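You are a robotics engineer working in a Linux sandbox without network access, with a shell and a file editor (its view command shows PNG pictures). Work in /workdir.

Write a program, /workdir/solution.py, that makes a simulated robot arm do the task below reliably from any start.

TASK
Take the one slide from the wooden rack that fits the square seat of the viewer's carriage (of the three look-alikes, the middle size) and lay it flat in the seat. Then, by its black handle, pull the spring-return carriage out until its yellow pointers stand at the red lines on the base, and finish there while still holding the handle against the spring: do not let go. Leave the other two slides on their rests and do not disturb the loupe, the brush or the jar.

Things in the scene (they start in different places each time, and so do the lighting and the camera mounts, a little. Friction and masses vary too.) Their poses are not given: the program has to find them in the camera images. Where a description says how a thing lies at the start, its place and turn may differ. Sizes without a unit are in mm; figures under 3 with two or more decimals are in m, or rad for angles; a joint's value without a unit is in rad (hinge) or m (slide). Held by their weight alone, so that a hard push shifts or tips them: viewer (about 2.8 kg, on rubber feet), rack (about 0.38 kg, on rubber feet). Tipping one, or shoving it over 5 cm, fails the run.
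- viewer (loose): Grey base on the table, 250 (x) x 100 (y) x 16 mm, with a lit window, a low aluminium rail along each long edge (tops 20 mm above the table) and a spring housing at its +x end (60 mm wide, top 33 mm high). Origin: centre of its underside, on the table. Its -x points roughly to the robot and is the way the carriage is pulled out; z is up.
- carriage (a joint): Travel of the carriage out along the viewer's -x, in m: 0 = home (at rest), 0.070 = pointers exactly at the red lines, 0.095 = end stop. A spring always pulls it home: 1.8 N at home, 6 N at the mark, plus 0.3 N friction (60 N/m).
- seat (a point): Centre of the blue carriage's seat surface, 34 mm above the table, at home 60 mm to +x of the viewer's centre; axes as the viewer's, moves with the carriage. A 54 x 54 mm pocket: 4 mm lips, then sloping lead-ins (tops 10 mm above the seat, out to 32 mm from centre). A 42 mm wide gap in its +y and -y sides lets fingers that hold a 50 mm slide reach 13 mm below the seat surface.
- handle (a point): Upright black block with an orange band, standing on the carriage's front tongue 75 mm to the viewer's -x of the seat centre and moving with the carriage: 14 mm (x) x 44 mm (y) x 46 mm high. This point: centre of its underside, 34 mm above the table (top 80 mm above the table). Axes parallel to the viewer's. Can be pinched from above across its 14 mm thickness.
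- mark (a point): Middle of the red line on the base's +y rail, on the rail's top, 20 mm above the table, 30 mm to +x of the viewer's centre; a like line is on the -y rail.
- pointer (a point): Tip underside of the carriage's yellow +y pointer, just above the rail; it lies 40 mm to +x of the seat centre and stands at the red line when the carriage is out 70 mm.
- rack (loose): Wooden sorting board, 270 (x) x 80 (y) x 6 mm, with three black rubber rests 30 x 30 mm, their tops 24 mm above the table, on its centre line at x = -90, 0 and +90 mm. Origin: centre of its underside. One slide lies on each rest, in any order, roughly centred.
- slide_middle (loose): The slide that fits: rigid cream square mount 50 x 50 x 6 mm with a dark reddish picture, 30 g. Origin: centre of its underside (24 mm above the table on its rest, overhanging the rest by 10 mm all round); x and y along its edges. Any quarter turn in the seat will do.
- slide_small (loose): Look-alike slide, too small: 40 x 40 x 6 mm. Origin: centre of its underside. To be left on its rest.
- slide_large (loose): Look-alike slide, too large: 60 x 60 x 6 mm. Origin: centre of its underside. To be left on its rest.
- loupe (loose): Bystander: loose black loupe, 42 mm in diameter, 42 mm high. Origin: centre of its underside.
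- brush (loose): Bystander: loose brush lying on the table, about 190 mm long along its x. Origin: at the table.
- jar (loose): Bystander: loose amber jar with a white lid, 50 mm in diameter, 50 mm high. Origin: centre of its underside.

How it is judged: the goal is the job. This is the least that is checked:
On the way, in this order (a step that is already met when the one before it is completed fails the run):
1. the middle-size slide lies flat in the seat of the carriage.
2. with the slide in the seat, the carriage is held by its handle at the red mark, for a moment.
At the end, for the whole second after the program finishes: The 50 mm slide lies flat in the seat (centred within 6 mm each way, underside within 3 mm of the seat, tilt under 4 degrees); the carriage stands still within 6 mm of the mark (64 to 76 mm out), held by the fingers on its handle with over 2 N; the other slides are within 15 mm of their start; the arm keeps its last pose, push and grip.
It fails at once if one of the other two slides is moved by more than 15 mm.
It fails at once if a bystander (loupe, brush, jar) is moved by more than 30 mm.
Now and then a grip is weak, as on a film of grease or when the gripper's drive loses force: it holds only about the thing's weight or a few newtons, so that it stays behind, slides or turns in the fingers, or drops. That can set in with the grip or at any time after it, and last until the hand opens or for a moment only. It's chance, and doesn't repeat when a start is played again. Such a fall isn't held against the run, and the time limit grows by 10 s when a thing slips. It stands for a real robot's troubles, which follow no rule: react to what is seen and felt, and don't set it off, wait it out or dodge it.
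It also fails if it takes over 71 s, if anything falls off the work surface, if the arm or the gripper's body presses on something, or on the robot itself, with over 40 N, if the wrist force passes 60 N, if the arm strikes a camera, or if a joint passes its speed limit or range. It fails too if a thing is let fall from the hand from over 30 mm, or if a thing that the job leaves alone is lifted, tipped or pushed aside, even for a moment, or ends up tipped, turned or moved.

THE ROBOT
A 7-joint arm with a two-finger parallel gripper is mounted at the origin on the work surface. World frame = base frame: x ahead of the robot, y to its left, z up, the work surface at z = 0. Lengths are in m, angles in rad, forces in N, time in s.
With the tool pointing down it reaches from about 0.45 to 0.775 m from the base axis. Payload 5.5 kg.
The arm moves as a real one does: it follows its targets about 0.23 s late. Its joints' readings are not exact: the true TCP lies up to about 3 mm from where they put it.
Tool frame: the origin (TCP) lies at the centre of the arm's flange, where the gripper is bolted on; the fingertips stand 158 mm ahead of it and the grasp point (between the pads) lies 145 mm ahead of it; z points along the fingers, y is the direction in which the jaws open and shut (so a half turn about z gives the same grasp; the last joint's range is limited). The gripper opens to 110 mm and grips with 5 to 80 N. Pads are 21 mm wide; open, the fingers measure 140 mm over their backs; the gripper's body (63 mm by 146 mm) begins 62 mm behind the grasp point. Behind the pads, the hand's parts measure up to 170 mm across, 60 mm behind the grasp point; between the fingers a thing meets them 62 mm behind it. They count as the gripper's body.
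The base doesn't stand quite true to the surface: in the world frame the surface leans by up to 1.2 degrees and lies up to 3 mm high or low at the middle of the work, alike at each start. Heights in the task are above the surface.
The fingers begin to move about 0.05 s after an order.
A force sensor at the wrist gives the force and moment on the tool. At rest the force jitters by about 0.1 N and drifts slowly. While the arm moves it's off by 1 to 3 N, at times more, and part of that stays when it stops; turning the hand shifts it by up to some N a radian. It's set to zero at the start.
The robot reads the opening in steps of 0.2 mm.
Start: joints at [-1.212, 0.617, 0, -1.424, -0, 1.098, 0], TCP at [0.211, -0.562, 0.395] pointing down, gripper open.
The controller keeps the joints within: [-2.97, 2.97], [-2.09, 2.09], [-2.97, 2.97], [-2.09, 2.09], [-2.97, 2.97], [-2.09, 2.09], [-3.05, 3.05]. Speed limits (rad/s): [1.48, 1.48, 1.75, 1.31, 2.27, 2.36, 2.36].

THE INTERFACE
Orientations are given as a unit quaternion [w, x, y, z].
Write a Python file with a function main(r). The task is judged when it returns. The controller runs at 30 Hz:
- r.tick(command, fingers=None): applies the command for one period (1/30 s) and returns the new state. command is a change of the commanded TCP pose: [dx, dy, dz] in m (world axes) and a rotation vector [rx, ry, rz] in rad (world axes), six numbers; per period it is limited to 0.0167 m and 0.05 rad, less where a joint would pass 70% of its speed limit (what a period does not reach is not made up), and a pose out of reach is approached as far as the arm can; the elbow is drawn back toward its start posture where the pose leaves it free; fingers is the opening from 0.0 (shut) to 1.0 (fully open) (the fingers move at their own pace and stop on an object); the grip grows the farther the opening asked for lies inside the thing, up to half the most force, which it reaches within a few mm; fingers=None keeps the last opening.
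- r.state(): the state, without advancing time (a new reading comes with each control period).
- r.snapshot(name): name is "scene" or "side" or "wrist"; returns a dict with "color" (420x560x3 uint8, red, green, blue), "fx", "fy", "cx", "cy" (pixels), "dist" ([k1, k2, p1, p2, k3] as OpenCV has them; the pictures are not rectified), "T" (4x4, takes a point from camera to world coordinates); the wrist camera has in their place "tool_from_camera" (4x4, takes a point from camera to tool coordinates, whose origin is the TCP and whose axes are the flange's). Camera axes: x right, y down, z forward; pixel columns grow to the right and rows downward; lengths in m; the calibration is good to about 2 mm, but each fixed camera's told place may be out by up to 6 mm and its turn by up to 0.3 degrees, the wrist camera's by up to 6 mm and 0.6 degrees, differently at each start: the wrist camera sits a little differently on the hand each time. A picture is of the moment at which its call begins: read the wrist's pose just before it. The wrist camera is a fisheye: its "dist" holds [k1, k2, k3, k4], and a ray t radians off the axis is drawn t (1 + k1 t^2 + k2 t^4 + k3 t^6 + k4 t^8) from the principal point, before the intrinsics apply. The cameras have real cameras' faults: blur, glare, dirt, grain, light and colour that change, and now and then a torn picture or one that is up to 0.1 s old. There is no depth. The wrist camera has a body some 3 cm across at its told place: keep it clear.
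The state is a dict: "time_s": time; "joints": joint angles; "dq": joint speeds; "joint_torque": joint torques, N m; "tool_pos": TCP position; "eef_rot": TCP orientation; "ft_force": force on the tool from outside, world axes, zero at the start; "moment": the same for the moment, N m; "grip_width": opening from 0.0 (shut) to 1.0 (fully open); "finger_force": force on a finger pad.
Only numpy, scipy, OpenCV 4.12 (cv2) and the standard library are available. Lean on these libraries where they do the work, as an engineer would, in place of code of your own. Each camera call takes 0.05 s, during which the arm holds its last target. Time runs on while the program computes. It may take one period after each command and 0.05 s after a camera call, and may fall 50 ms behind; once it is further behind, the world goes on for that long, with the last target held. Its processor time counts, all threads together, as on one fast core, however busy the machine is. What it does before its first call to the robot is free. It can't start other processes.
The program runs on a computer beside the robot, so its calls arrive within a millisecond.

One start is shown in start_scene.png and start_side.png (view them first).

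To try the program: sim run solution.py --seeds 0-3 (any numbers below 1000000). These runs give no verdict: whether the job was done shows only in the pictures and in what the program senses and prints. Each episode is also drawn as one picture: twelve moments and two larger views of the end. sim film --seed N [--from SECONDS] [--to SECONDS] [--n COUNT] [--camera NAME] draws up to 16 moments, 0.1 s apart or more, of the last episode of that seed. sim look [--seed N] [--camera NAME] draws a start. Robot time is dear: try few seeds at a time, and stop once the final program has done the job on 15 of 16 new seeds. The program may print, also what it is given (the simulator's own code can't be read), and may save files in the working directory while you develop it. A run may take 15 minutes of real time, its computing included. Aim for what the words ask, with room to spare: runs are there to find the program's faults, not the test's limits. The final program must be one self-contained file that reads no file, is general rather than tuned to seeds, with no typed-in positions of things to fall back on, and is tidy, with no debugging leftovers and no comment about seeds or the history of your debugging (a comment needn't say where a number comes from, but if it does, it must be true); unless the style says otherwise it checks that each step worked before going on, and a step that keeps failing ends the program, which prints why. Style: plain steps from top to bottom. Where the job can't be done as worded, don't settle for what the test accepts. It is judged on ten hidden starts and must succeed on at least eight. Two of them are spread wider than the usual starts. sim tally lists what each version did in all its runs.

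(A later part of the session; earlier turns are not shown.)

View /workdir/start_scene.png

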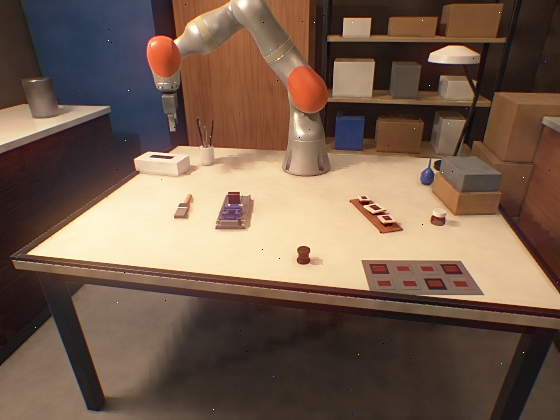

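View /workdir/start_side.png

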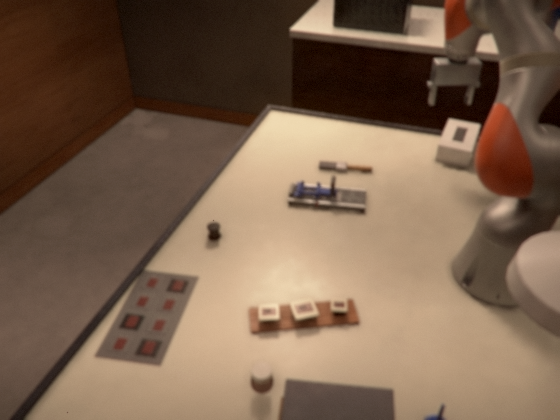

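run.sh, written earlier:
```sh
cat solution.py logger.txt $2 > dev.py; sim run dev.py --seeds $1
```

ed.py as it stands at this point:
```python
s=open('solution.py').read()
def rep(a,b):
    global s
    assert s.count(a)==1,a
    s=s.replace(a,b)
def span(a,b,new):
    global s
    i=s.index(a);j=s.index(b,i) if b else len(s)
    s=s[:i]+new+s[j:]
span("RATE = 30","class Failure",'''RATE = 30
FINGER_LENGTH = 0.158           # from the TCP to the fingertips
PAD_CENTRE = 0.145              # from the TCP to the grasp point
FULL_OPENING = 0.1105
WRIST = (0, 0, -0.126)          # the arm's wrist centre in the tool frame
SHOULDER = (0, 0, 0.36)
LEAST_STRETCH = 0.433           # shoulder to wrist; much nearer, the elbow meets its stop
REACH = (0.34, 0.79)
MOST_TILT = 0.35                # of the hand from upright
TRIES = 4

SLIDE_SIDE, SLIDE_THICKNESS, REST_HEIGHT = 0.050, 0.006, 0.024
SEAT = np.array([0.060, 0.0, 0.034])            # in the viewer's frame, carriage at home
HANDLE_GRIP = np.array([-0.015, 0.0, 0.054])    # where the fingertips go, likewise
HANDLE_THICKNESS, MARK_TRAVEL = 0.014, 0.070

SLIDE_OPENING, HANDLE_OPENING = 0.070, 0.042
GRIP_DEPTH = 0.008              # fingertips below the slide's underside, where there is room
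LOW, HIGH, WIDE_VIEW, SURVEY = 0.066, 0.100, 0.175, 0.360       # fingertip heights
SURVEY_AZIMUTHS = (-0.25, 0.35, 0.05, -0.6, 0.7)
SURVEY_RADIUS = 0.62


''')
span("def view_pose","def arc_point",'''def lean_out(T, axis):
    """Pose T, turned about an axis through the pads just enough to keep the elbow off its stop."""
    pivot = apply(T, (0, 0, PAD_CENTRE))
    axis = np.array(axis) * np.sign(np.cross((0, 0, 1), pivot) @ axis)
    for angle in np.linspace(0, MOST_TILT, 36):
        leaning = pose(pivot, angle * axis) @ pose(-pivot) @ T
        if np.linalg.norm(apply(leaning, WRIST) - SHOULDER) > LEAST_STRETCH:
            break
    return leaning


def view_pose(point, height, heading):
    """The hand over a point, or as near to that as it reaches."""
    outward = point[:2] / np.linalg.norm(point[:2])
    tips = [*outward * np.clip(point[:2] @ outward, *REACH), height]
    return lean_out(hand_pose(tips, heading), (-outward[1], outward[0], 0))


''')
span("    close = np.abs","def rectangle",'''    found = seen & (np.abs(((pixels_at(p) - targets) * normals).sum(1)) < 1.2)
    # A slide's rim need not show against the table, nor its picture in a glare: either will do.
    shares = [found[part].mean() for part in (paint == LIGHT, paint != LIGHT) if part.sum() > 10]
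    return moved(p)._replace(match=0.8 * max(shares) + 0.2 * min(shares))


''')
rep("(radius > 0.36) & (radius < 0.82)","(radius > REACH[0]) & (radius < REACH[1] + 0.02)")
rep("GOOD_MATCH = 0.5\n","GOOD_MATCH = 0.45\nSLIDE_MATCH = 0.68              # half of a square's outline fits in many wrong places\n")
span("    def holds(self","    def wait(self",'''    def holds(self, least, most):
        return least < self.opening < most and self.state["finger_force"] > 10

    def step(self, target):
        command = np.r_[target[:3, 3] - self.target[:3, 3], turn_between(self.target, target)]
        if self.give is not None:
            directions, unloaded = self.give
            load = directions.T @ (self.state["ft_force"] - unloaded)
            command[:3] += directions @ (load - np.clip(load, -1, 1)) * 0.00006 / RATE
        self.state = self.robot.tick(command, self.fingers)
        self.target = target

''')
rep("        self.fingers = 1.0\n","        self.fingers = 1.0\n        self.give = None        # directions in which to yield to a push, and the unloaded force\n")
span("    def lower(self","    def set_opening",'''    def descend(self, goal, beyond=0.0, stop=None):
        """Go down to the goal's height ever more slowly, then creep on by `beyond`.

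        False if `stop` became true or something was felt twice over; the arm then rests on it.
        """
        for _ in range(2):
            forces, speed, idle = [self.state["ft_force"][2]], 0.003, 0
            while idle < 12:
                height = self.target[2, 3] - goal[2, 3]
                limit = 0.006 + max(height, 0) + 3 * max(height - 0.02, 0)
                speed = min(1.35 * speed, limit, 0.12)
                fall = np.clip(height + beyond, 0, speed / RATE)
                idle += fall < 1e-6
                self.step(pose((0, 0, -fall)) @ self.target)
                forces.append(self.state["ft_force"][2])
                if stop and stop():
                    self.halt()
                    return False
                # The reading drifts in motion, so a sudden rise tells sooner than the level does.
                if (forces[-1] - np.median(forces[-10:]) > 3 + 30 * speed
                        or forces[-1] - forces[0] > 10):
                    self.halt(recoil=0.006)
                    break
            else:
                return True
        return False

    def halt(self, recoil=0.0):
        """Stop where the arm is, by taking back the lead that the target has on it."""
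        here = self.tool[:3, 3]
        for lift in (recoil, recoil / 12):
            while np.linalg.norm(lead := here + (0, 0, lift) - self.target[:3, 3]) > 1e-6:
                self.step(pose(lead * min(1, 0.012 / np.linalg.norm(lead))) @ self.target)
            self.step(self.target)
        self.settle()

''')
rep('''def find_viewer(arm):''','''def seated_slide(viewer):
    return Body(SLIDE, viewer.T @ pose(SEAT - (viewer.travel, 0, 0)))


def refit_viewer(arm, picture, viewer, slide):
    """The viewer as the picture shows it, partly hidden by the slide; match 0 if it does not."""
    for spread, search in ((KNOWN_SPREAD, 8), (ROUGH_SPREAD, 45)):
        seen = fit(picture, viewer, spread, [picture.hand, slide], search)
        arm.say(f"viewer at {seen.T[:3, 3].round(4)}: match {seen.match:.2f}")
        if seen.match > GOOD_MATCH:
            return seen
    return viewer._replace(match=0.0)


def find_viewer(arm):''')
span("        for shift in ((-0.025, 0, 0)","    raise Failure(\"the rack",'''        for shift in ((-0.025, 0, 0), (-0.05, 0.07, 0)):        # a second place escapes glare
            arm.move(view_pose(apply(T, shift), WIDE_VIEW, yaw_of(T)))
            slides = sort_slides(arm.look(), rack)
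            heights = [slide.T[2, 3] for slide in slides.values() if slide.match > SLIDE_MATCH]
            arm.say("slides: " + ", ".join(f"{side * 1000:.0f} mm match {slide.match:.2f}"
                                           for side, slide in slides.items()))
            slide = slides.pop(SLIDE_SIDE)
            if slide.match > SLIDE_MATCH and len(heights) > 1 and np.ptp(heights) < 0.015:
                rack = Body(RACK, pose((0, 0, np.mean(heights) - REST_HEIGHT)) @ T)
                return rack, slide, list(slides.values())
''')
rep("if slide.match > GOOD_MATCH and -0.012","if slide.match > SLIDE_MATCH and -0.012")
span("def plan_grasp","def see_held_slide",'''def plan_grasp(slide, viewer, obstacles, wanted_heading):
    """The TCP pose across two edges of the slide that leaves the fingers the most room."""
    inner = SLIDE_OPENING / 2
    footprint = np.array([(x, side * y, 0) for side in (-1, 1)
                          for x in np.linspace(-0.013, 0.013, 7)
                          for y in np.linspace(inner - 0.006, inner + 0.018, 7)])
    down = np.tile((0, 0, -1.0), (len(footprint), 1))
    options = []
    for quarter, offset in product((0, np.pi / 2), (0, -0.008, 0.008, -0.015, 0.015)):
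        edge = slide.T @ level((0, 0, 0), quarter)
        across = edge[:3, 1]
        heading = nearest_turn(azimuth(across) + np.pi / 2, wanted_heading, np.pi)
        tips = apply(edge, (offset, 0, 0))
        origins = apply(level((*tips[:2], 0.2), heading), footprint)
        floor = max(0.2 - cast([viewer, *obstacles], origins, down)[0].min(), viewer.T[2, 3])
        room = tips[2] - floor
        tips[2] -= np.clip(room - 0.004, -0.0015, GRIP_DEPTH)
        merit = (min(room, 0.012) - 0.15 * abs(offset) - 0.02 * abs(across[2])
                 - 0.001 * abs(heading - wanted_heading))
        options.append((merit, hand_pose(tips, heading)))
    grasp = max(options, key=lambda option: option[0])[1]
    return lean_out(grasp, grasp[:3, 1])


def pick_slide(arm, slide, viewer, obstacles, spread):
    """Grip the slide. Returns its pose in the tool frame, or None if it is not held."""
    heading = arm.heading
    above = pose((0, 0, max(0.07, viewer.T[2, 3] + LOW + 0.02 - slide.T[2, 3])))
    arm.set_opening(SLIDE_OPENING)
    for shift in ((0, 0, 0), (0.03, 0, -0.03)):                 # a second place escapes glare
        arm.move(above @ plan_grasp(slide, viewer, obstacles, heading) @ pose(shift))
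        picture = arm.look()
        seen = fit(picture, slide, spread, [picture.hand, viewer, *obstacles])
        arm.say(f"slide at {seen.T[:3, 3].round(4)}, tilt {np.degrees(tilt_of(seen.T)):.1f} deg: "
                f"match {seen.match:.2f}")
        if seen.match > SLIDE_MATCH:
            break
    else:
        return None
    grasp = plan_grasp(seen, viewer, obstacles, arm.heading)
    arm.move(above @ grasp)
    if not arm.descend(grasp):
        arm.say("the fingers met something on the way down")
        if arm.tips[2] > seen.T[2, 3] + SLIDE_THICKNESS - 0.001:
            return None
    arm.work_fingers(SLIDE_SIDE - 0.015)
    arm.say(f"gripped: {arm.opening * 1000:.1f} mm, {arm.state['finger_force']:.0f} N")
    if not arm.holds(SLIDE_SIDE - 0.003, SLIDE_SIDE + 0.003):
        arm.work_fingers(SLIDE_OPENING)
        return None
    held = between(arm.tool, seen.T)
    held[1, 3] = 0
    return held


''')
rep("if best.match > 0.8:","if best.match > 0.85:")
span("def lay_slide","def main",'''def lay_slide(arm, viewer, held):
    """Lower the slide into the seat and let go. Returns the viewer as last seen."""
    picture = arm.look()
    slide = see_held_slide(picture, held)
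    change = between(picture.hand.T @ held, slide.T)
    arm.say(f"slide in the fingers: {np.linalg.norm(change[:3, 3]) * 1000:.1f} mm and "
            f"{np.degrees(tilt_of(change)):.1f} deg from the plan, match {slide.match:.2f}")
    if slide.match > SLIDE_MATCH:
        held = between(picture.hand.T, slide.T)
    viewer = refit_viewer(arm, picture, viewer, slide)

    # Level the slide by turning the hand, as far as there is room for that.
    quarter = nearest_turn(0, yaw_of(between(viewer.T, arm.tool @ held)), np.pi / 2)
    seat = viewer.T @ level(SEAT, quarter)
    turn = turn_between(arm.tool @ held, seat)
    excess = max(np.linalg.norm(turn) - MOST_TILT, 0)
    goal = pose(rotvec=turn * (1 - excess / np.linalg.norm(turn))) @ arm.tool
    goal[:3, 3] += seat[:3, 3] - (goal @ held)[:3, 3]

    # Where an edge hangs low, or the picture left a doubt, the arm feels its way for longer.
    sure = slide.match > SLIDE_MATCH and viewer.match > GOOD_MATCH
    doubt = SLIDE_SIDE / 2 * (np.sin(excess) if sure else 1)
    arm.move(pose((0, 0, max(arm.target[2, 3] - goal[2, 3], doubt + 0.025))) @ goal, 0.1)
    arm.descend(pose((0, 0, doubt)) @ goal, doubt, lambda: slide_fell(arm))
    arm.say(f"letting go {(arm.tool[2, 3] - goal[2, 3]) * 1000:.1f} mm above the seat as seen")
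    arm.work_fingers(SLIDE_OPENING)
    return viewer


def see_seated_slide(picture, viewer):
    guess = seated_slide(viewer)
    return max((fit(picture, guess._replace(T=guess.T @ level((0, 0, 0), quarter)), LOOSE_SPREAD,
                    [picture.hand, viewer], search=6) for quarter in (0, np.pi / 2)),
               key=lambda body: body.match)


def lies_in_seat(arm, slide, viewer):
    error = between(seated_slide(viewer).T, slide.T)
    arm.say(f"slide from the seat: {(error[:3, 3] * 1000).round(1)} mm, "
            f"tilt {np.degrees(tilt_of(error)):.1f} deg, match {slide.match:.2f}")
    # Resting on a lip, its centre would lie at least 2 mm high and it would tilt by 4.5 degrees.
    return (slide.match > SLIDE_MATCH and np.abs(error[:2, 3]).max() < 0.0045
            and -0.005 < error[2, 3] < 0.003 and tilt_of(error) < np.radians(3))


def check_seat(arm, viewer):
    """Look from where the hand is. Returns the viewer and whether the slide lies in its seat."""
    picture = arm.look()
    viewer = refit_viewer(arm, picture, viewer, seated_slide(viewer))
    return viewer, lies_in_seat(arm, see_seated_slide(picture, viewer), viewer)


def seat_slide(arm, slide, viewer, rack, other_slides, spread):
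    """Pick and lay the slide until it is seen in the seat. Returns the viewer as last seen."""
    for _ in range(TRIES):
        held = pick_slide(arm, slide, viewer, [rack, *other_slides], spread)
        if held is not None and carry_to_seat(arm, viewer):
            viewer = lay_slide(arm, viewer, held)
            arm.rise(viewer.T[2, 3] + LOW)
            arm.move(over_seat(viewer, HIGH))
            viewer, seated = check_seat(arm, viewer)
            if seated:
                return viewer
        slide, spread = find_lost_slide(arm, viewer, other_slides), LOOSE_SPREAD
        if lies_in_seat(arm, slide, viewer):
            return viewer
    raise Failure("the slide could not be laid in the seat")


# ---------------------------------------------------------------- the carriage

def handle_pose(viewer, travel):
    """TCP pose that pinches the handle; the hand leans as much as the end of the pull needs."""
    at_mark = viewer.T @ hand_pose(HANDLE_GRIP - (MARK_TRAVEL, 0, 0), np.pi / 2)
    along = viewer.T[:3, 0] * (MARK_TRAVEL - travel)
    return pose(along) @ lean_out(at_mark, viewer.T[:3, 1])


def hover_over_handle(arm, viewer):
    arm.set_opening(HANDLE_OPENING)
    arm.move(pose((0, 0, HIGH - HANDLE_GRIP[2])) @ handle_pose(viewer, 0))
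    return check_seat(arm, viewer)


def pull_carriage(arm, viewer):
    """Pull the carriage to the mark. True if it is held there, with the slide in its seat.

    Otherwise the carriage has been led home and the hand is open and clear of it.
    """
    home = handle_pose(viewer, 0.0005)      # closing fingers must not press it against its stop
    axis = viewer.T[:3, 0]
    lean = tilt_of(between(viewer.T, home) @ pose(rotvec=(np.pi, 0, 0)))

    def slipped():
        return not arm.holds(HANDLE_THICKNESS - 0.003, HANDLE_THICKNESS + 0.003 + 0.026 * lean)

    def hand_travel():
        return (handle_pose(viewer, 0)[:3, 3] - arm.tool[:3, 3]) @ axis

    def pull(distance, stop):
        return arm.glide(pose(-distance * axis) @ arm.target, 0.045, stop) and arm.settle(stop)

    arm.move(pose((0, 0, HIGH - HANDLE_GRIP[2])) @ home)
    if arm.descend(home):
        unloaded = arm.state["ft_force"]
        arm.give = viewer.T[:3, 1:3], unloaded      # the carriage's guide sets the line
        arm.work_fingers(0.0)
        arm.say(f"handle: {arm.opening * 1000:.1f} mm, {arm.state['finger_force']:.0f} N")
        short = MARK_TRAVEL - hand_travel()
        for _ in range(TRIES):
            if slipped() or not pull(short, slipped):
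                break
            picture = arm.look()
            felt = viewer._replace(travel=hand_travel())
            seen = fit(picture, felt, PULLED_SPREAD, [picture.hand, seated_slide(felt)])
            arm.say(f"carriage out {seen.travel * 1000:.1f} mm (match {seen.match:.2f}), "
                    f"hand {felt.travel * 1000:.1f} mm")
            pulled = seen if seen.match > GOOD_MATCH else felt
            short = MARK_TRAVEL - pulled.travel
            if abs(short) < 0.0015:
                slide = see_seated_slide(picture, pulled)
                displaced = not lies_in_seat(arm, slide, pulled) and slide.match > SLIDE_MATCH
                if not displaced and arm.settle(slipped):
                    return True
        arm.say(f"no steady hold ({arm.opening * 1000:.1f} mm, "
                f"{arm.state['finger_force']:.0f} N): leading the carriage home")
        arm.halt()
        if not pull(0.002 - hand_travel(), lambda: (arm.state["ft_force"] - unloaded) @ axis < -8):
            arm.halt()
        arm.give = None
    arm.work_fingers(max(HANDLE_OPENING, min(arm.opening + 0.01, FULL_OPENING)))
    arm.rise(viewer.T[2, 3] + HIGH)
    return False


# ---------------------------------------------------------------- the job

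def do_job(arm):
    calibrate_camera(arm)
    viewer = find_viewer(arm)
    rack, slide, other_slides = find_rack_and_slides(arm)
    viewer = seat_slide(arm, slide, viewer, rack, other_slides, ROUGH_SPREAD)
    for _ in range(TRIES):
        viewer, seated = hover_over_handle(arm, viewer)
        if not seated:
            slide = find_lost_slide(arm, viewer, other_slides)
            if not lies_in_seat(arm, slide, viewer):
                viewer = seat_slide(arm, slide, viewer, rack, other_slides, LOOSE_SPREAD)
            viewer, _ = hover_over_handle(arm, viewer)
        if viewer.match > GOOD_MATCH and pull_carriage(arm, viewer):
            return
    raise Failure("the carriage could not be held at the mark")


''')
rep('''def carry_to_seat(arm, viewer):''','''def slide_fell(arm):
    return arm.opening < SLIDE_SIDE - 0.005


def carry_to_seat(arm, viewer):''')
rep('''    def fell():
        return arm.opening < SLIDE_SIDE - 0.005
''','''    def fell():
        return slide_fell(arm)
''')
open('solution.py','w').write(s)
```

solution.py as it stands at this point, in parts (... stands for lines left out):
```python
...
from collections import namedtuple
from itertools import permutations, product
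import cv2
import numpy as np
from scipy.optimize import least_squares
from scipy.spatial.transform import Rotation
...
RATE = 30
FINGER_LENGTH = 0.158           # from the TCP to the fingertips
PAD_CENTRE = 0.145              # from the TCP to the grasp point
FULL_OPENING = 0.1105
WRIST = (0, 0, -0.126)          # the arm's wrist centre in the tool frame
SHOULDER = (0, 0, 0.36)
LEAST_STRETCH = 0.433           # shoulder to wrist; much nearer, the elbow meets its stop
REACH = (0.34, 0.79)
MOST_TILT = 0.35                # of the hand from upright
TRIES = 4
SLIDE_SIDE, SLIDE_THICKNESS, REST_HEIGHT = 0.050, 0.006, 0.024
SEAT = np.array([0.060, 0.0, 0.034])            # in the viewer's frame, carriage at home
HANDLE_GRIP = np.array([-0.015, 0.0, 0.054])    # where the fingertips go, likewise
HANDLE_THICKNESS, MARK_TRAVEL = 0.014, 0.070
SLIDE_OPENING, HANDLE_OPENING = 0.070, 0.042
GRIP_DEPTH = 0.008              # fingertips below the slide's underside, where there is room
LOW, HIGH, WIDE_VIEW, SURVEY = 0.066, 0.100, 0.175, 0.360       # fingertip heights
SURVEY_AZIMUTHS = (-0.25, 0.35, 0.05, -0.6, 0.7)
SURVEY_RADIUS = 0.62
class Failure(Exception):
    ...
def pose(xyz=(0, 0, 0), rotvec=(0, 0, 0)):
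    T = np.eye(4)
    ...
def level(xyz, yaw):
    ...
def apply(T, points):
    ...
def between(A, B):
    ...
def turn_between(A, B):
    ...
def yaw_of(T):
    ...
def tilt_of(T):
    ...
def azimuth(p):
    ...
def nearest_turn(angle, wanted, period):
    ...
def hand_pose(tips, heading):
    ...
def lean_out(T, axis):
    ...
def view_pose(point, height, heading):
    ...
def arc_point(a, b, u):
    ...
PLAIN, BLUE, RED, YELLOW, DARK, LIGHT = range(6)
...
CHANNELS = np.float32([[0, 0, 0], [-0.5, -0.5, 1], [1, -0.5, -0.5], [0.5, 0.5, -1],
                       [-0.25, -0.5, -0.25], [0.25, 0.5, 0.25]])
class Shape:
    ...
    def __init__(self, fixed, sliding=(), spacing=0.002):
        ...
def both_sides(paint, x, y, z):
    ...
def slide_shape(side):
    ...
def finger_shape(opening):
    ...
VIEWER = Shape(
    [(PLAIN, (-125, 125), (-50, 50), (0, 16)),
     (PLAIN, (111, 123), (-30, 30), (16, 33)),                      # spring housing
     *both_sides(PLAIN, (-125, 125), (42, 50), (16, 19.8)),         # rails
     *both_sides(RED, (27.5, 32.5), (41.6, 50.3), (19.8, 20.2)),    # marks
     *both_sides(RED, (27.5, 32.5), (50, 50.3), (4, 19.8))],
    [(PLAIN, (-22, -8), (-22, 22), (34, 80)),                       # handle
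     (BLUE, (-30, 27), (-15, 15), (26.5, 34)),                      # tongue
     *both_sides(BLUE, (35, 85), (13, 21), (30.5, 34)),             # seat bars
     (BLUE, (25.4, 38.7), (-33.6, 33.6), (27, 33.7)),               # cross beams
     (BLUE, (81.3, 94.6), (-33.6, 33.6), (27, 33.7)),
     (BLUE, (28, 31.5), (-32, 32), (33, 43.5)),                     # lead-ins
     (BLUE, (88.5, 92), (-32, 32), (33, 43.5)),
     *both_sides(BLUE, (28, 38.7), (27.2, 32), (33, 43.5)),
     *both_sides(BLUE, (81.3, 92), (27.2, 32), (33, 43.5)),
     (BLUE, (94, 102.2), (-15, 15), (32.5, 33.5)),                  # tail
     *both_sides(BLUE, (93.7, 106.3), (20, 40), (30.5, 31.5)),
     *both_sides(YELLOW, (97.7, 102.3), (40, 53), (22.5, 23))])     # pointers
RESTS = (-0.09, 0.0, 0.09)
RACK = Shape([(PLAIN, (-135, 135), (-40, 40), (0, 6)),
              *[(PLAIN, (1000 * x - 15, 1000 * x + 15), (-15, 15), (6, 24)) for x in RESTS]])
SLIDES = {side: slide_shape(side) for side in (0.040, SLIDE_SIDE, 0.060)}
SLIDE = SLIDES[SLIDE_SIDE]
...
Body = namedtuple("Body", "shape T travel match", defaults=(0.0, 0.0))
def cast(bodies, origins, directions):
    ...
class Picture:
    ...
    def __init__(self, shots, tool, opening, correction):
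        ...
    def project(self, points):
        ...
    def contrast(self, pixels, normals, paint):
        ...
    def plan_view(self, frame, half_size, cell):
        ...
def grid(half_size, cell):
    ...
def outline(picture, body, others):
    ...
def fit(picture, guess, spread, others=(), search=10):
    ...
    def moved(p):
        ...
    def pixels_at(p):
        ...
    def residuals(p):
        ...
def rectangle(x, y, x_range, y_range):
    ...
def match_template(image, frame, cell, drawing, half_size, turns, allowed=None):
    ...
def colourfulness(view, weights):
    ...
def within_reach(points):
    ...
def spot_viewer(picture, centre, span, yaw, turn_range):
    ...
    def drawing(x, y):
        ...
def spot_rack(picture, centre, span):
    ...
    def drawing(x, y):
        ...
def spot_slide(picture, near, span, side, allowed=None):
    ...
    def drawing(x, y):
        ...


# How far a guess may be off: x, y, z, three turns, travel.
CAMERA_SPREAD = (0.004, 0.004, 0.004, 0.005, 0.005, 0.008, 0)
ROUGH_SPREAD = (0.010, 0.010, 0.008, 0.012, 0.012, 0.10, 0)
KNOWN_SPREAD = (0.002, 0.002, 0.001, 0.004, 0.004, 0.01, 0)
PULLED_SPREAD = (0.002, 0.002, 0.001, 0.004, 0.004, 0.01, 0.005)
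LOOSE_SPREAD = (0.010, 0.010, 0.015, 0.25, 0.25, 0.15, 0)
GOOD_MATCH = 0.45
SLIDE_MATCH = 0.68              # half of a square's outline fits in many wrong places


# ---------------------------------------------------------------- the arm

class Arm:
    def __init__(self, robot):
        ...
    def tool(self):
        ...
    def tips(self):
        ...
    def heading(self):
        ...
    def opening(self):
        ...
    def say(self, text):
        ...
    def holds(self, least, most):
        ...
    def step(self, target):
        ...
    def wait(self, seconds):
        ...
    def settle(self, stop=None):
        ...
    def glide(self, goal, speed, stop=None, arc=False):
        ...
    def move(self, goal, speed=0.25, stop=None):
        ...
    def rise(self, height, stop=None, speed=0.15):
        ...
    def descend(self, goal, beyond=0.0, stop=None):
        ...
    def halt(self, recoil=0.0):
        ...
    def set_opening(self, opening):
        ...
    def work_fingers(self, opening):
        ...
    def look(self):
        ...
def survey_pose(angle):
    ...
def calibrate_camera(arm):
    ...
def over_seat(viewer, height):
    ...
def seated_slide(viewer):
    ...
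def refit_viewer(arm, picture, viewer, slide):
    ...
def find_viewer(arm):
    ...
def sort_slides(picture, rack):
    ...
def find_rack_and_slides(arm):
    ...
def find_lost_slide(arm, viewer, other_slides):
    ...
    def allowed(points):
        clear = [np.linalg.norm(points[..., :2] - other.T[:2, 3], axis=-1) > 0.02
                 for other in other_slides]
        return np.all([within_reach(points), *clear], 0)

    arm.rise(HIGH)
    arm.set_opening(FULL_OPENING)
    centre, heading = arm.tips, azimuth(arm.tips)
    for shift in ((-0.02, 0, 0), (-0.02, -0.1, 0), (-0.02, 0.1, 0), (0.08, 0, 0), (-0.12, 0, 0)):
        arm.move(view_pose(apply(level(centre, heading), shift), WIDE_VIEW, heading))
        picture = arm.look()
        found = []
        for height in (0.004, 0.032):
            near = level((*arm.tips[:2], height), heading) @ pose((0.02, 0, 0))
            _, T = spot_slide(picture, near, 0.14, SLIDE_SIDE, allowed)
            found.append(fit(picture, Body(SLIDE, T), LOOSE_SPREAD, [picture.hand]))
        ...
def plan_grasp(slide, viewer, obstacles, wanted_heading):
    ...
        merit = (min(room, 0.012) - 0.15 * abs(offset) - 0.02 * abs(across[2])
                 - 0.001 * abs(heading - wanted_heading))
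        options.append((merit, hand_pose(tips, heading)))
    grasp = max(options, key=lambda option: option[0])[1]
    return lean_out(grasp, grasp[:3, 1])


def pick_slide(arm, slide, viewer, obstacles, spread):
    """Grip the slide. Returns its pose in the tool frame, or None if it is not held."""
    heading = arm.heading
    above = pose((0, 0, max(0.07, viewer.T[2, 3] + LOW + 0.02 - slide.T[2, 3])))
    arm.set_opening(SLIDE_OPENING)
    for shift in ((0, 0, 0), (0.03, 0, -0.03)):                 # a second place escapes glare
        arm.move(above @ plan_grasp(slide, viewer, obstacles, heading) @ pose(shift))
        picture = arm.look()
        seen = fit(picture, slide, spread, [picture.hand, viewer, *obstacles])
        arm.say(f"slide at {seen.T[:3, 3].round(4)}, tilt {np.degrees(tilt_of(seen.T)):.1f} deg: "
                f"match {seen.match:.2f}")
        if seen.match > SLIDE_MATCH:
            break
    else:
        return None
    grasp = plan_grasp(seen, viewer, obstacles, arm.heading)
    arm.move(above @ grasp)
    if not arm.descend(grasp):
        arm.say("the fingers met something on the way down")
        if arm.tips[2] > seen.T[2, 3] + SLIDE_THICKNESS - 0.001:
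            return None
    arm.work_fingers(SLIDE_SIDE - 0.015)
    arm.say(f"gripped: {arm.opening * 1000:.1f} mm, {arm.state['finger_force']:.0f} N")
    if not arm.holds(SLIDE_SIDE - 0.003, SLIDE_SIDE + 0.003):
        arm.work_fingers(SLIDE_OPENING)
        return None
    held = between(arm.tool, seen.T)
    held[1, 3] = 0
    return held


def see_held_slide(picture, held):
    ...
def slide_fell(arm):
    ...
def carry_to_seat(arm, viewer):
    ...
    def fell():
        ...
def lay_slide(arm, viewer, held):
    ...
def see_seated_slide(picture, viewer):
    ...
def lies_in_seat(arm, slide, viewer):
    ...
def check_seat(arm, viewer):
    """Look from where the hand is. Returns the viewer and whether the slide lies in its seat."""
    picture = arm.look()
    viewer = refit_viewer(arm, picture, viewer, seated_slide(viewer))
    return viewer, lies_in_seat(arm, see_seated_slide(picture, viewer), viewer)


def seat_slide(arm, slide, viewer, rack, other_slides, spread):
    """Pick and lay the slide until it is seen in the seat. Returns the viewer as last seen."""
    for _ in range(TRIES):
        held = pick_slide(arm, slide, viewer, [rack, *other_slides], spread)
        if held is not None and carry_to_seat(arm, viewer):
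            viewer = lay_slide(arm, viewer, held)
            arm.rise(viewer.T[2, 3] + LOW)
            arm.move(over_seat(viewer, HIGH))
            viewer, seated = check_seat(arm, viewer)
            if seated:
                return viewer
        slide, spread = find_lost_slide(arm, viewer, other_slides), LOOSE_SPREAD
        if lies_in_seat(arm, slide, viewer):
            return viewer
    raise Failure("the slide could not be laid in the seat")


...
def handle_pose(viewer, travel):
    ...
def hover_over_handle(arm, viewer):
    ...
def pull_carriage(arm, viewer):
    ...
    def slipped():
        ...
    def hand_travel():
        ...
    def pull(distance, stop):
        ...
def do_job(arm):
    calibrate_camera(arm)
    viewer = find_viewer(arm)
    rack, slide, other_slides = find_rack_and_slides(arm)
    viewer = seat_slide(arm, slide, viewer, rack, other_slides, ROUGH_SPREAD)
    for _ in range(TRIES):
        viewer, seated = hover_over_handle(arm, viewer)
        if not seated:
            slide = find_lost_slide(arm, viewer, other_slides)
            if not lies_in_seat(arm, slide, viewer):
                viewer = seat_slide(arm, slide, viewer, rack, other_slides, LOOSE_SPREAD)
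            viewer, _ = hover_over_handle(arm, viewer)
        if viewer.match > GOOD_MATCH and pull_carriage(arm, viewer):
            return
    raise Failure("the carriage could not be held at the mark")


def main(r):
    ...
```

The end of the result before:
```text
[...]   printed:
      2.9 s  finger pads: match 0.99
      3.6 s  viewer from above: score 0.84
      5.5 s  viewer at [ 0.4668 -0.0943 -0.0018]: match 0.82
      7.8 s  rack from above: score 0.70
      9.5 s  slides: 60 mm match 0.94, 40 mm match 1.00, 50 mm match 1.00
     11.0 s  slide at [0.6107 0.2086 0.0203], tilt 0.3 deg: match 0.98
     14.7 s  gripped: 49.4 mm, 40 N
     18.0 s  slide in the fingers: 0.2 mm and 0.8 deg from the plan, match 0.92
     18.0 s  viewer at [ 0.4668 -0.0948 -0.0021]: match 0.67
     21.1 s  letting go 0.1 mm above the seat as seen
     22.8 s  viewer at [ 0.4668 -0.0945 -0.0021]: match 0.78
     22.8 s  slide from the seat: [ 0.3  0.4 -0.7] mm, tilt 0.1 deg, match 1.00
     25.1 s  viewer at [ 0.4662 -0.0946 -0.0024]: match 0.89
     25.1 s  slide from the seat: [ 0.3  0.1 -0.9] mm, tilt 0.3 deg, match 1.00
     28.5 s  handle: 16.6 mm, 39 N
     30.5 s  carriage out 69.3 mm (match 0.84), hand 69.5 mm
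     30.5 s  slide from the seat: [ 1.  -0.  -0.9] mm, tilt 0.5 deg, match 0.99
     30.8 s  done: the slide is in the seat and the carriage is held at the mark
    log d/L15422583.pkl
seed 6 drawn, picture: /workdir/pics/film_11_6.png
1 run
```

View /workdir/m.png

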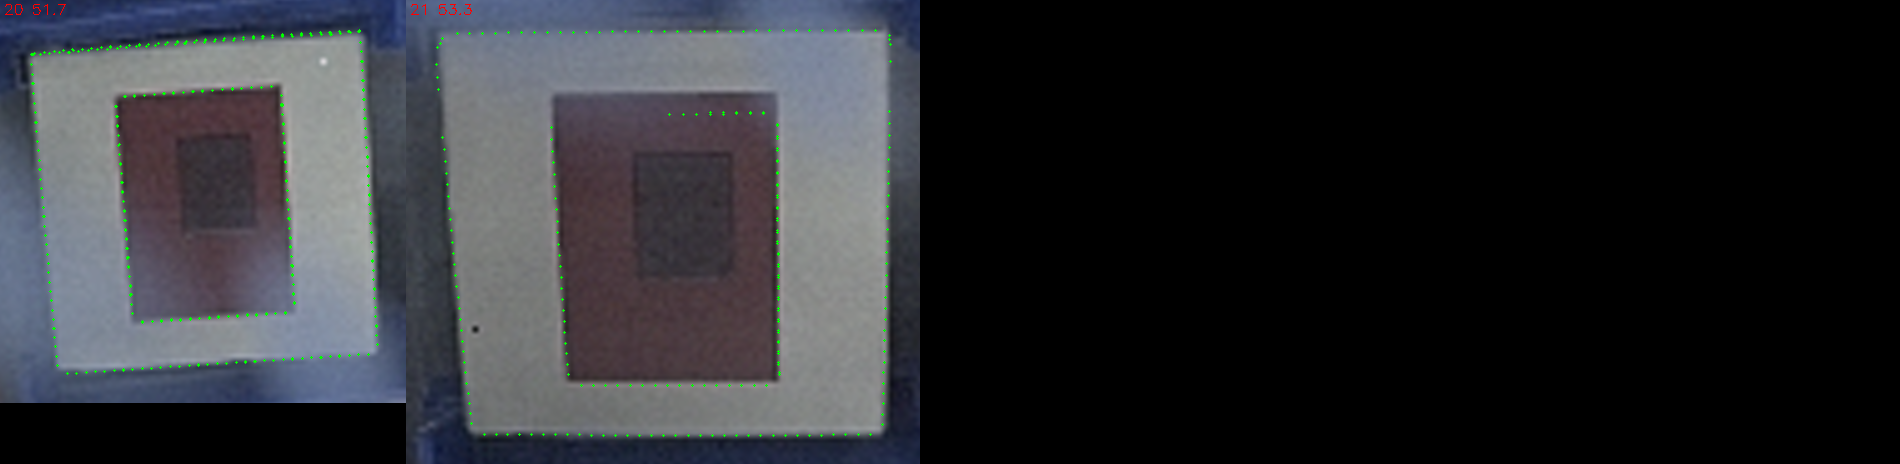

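```bash
cd /workdir; cat > ed2.py <<'E'
exec(open('ed.py').read().split('span("RATE')[0])
span("def pick_slide","    if not arm.descend(grasp)",'''def hover_over_slide(arm, slide, viewer, obstacles, spread):
    """The slide as seen from close above, or None."""
    heading = arm.heading
    arm.set_opening(SLIDE_OPENING)
    for shift in ((0, 0, 0), (0.03, 0, -0.03)):                 # a second place escapes glare
        arm.move(OVER_GRASP @ plan_grasp(slide, viewer, obstacles, heading) @ pose(shift))
        picture = arm.look()
        seen = fit(picture, slide, spread, [picture.hand, viewer, *obstacles])
        arm.say(f"slide at {seen.T[:3, 3].round(4)}, tilt {np.degrees(tilt_of(seen.T)):.1f} deg: "
                f"match {seen.match:.2f}")
        if seen.match > SLIDE_MATCH:
            return seen
    return None


def grip_slide(arm, slide, viewer, obstacles):
    """Returns the slide's pose in the tool frame, or None if it is not held."""
    grasp = plan_grasp(slide, viewer, obstacles, arm.heading)
    arm.move(above(grasp, viewer))
''')
rep("OVER_GRASP @ plan_grasp(slide, viewer, obstacles, heading) @","above(plan_grasp(slide, viewer, obstacles, heading), viewer) @")
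rep("def hover_over_slide",'''def above(grasp, viewer):
    """The pose over a grasp at which the fingers clear everything, the handle included."""
    return pose((0, 0, viewer.T[2, 3] + 0.09 + FINGER_LENGTH - grasp[2, 3])) @ grasp


def hover_over_slide''')
rep("seen.T[2, 3] + SLIDE_THICKNESS","slide.T[2, 3] + SLIDE_THICKNESS")
rep("between(arm.tool, seen.T)","between(arm.tool, slide.T)")
span("def seat_slide","        if held is not None",'''def seat_slide(arm, slide, viewer, rack, other_slides, spread):
    """Pick and lay the slide until it is seen in the seat. Returns the viewer as last seen."""
    obstacles = [rack, *other_slides]
    for _ in range(TRIES):
        slide = hover_over_slide(arm, slide, viewer, obstacles, spread)
        if slide and lies_in_seat(arm, slide, viewer):
            arm.rise(viewer.T[2, 3] + HIGH)
            return viewer
        held = grip_slide(arm, slide, viewer, obstacles) if slide else None
''')
rep('''LOOSE_SPREAD
        if lies_in_seat(arm, slide, viewer):
            return viewer
''','LOOSE_SPREAD\n')
rep('''            if not lies_in_seat(arm, slide, viewer):
                viewer = seat_slide''','''            viewer = seat_slide''')
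open('solution.py','w').write(s)
E
python3 ed2.py
mkinj(){ cat > $1 <<E
_I=dict(t=None,h=None)
def _inject(st,f):
    if st is None: return f
    w=st['grip_width']*110.5;t=st['time_s']
    if _I['t'] is None and 47<w<52 and st['finger_force']>30: _I['t']=t
    if _I['h'] is None and 12<w<22 and st['finger_force']>30: _I['h']=t
    if _I['t'] and $2<t-_I['t']<$2+0.15: return 0.48
    if _I['h'] and $3<t-_I['h']<$3+0.5: return 0.55
    return f
E
}
mkinj i1.txt 2.0 1.3; mkinj i2.txt 1.5 99;  mkinj i3.txt 2.35 99; mkinj i4.txt 0.5 99; mkinj i5.txt 3.4 99
sh run.sh 8 i1.txt; sh run.sh 10 i2.txt; sh run.sh 9 i3.txt
```

```text
seed 8: ran (51.73 s, 0.45 s of it while the program computed)
  peaks (forces smoothed over 0.04 s; joint_speed as a share of its limit): {'wrist_N': 8.86, 'joint_speed': 0.62}
  printed:
      2.9 s  finger pads: match 0.99
      3.6 s  viewer from above: score 0.89
      5.7 s  viewer at [ 0.4504  0.0293 -0.0016]: match 0.97
      7.7 s  rack from above: score 0.82
      9.4 s  slides: 40 mm match 0.95, 60 mm match 1.00, 50 mm match 1.00
     11.9 s  slide at [0.6255 0.302  0.0207], tilt 0.3 deg: match 0.95
     11.9 s  slide from the seat: [164.8 233.5 -11.9] mm, tilt 0.5 deg, match 0.95
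     15.6 s  gripped: 49.4 mm, 40 N
     17.7 s  the slide has slipped out of the fingers
     20.0 s  slide seen at [ 0.5755  0.1451 -0.0078]: match 1.00
     21.4 s  slide at [ 0.5762  0.1448 -0.0048], tilt 1.4 deg: match 0.94
     21.4 s  slide from the seat: [ 85.9  88.8 -37. ] mm, tilt 1.4 deg, match 0.94
     26.0 s  the fingers met something on the way down
     26.3 s  gripped: 49.4 mm, 40 N
     28.8 s  slide in the fingers: 0.6 mm and 0.4 deg from the plan, match 0.98
     28.8 s  viewer at [ 0.4505  0.0292 -0.002 ]: match 0.94
     31.8 s  letting go 0.0 mm above the seat as seen
     33.5 s  viewer at [ 0.4504  0.0291 -0.0018]: match 0.95
     33.5 s  slide from the seat: [ 0.6  0.2 -0.7] mm, tilt 0.8 deg, match 1.00
     35.7 s  viewer at [ 0.45    0.0298 -0.0018]: match 0.81
     35.7 s  slide from the seat: [ 0.5 -0.  -0.7] mm, tilt 0.9 deg, match 1.00
     39.1 s  handle: 18.7 mm, 39 N
     40.4 s  no steady hold (20.2 mm, 3 N): leading the carriage home
     44.6 s  viewer at [ 0.4501  0.0296 -0.0016]: match 0.84
     44.6 s  slide from the seat: [ 0.7  0.1 -0.8] mm, tilt 0.7 deg, match 0.99
     48.1 s  handle: 18.7 mm, 40 N
     50.1 s  carriage out 69.0 mm (match 0.82), hand 69.5 mm
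     50.1 s  slide from the seat: [ 1.3 -0.1 -0.8] mm, tilt 0.6 deg, match 1.00
     50.4 s  done: the slide is in the seat and the carriage is held at the mark
    log d/L15495554.pkl
seed 8 drawn, picture: /workdir/pics/film_12_8.png
1 run
seed 10: ran (47.23 s, 0.29 s of it while the program computed)
  peaks (forces smoothed over 0.04 s; joint_speed as a share of its limit): {'wrist_N': 8.04, 'joint_speed': 0.69}
  printed:
      2.9 s  finger pads: match 0.98
      3.6 s  viewer from above: score 0.90
      5.4 s  viewer at [ 0.5692 -0.1677 -0.003 ]: match 0.98
      8.0 s  rack from above: score 0.84
     10.9 s  slides: 40 mm match 0.95, 60 mm match 1.00, 50 mm match 1.00
     12.5 s  slide at [0.5325 0.1072 0.0211], tilt 0.3 deg: match 0.98
     12.5 s  slide from the seat: [-164.5  257.   -11.5] mm, tilt 0.3 deg, match 0.98
     16.2 s  gripped: 49.4 mm, 40 N
     17.8 s  the slide has slipped out of the fingers
     20.0 s  slide seen at [0.5505 0.074  0.0107]: match 1.00
     21.9 s  slide at [0.5502 0.0735 0.0115], tilt 30.2 deg: match 0.96
     21.9 s  slide from the seat: [-139.   228.8  -20.9] mm, tilt 29.9 deg, match 0.96
     25.6 s  gripped: 49.7 mm, 39 N
     29.2 s  slide in the fingers: 1.4 mm and 1.5 deg from the plan, match 0.92
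     29.2 s  viewer at [ 0.5692 -0.1685 -0.0031]: match 0.97
     35.3 s  letting go 2.5 mm above the seat as seen
     37.8 s  viewer at [ 0.5691 -0.168  -0.003 ]: match 0.97
     37.8 s  slide from the seat: [ 1.4  0.8 -0.6] mm, tilt 0.9 deg, match 1.00
     40.1 s  viewer at [ 0.5681 -0.168  -0.0039]: match 0.94
     40.1 s  slide from the seat: [ 1.8  0.6 -1.1] mm, tilt 1.3 deg, match 1.00
     43.6 s  handle: 13.9 mm, 40 N
     45.6 s  carriage out 69.3 mm (match 0.85), hand 69.5 mm
     45.6 s  slide from the seat: [-1.5  0.3 -0.8] mm, tilt 0.2 deg, match 0.99
     45.9 s  done: the slide is in the seat and the carriage is held at the mark
    log d/L15555859.pkl
seed 10 drawn, picture: /workdir/pics/film_13_10.png
1 run
seed 9: ran (61.6 s, 0.73 s of it while the program computed)
  peaks (forces smoothed over 0.04 s; joint_speed as a share of its limit): {'wrist_N': 27.74, 'joint_speed': 0.69}
  printed:
      2.9 s  finger pads: match 0.92
      3.6 s  viewer from above: score 0.89
      5.5 s  viewer at [ 0.5046 -0.2566 -0.0029]: match 0.93
      8.3 s  rack from above: score 0.82
     11.2 s  slides: 60 mm match 0.96, 50 mm match 1.00, 40 mm match 1.00
     12.6 s  slide at [0.4328 0.175  0.022 ], tilt 0.2 deg: match 0.99
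     12.6 s  slide from the seat: [-48.8 437.5 -11. ] mm, tilt 0.1 deg, match 0.99
     16.2 s  gripped: 49.4 mm, 40 N
     18.7 s  the slide has slipped out of the fingers
     21.0 s  slide seen at [ 0.5411 -0.0068 -0.0101]: match 1.00
     23.0 s  slide at [ 0.5412 -0.0076 -0.0073], tilt 2.6 deg: match 0.94
     23.0 s  slide from the seat: [ 23.1 237.5 -39.4] mm, tilt 2.3 deg, match 0.94
     27.1 s  the fingers met something on the way down
     29.4 s  slide seen at [ 0.5424 -0.0074 -0.0052]: match 1.00
     30.9 s  slide at [ 0.5411 -0.0074 -0.0055], tilt 2.7 deg: match 0.94
     30.9 s  slide from the seat: [ 23.  237.7 -37.5] mm, tilt 2.5 deg, match 0.94
     35.3 s  the fingers met something on the way down
     35.5 s  gripped: 49.4 mm, 40 N
     35.8 s  the slide has slipped out of the fingers
     38.3 s  slide seen at [ 0.5449 -0.0124 -0.0055]: match 1.00
     39.9 s  slide at [ 0.5439 -0.0124 -0.0052], tilt 1.9 deg: match 0.94
     39.9 s  slide from the seat: [ 24.9 232.4 -37.2] mm, tilt 1.7 deg, match 0.94
     44.2 s  the fingers met something on the way down
     44.5 s  gripped: 49.4 mm, 40 N
     47.6 s  slide in the fingers: 1.7 mm and 1.1 deg from the plan, match 1.00
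     47.6 s  viewer at [ 0.504  -0.2571 -0.0027]: match 0.84
     50.6 s  letting go 0.0 mm above the seat as seen
     52.2 s  viewer at [ 0.5044 -0.2569 -0.0029]: match 0.93
     52.2 s  slide from the seat: [ 0.4  0.3 -0.9] mm, tilt 0.9 deg, match 1.00
     54.4 s  viewer at [ 0.5036 -0.256  -0.0029]: match 0.90
     54.4 s  slide from the seat: [ 0.4 -0.1 -0.5] mm, tilt 0.9 deg, match 1.00
     57.9 s  handle: 13.9 mm, 40 N
     59.9 s  carriage out 69.0 mm (match 0.86), hand 69.5 mm
     59.9 s  slide from the seat: [ 0.8 -0.3 -0.7] mm, tilt 0.5 deg, match 1.00
     60.3 s  done: the slide is in the seat and the carriage is held at the mark
    log d/L15638220.pkl
seed 9 drawn, picture: /workdir/pics/film_14_9.png
1 run
```

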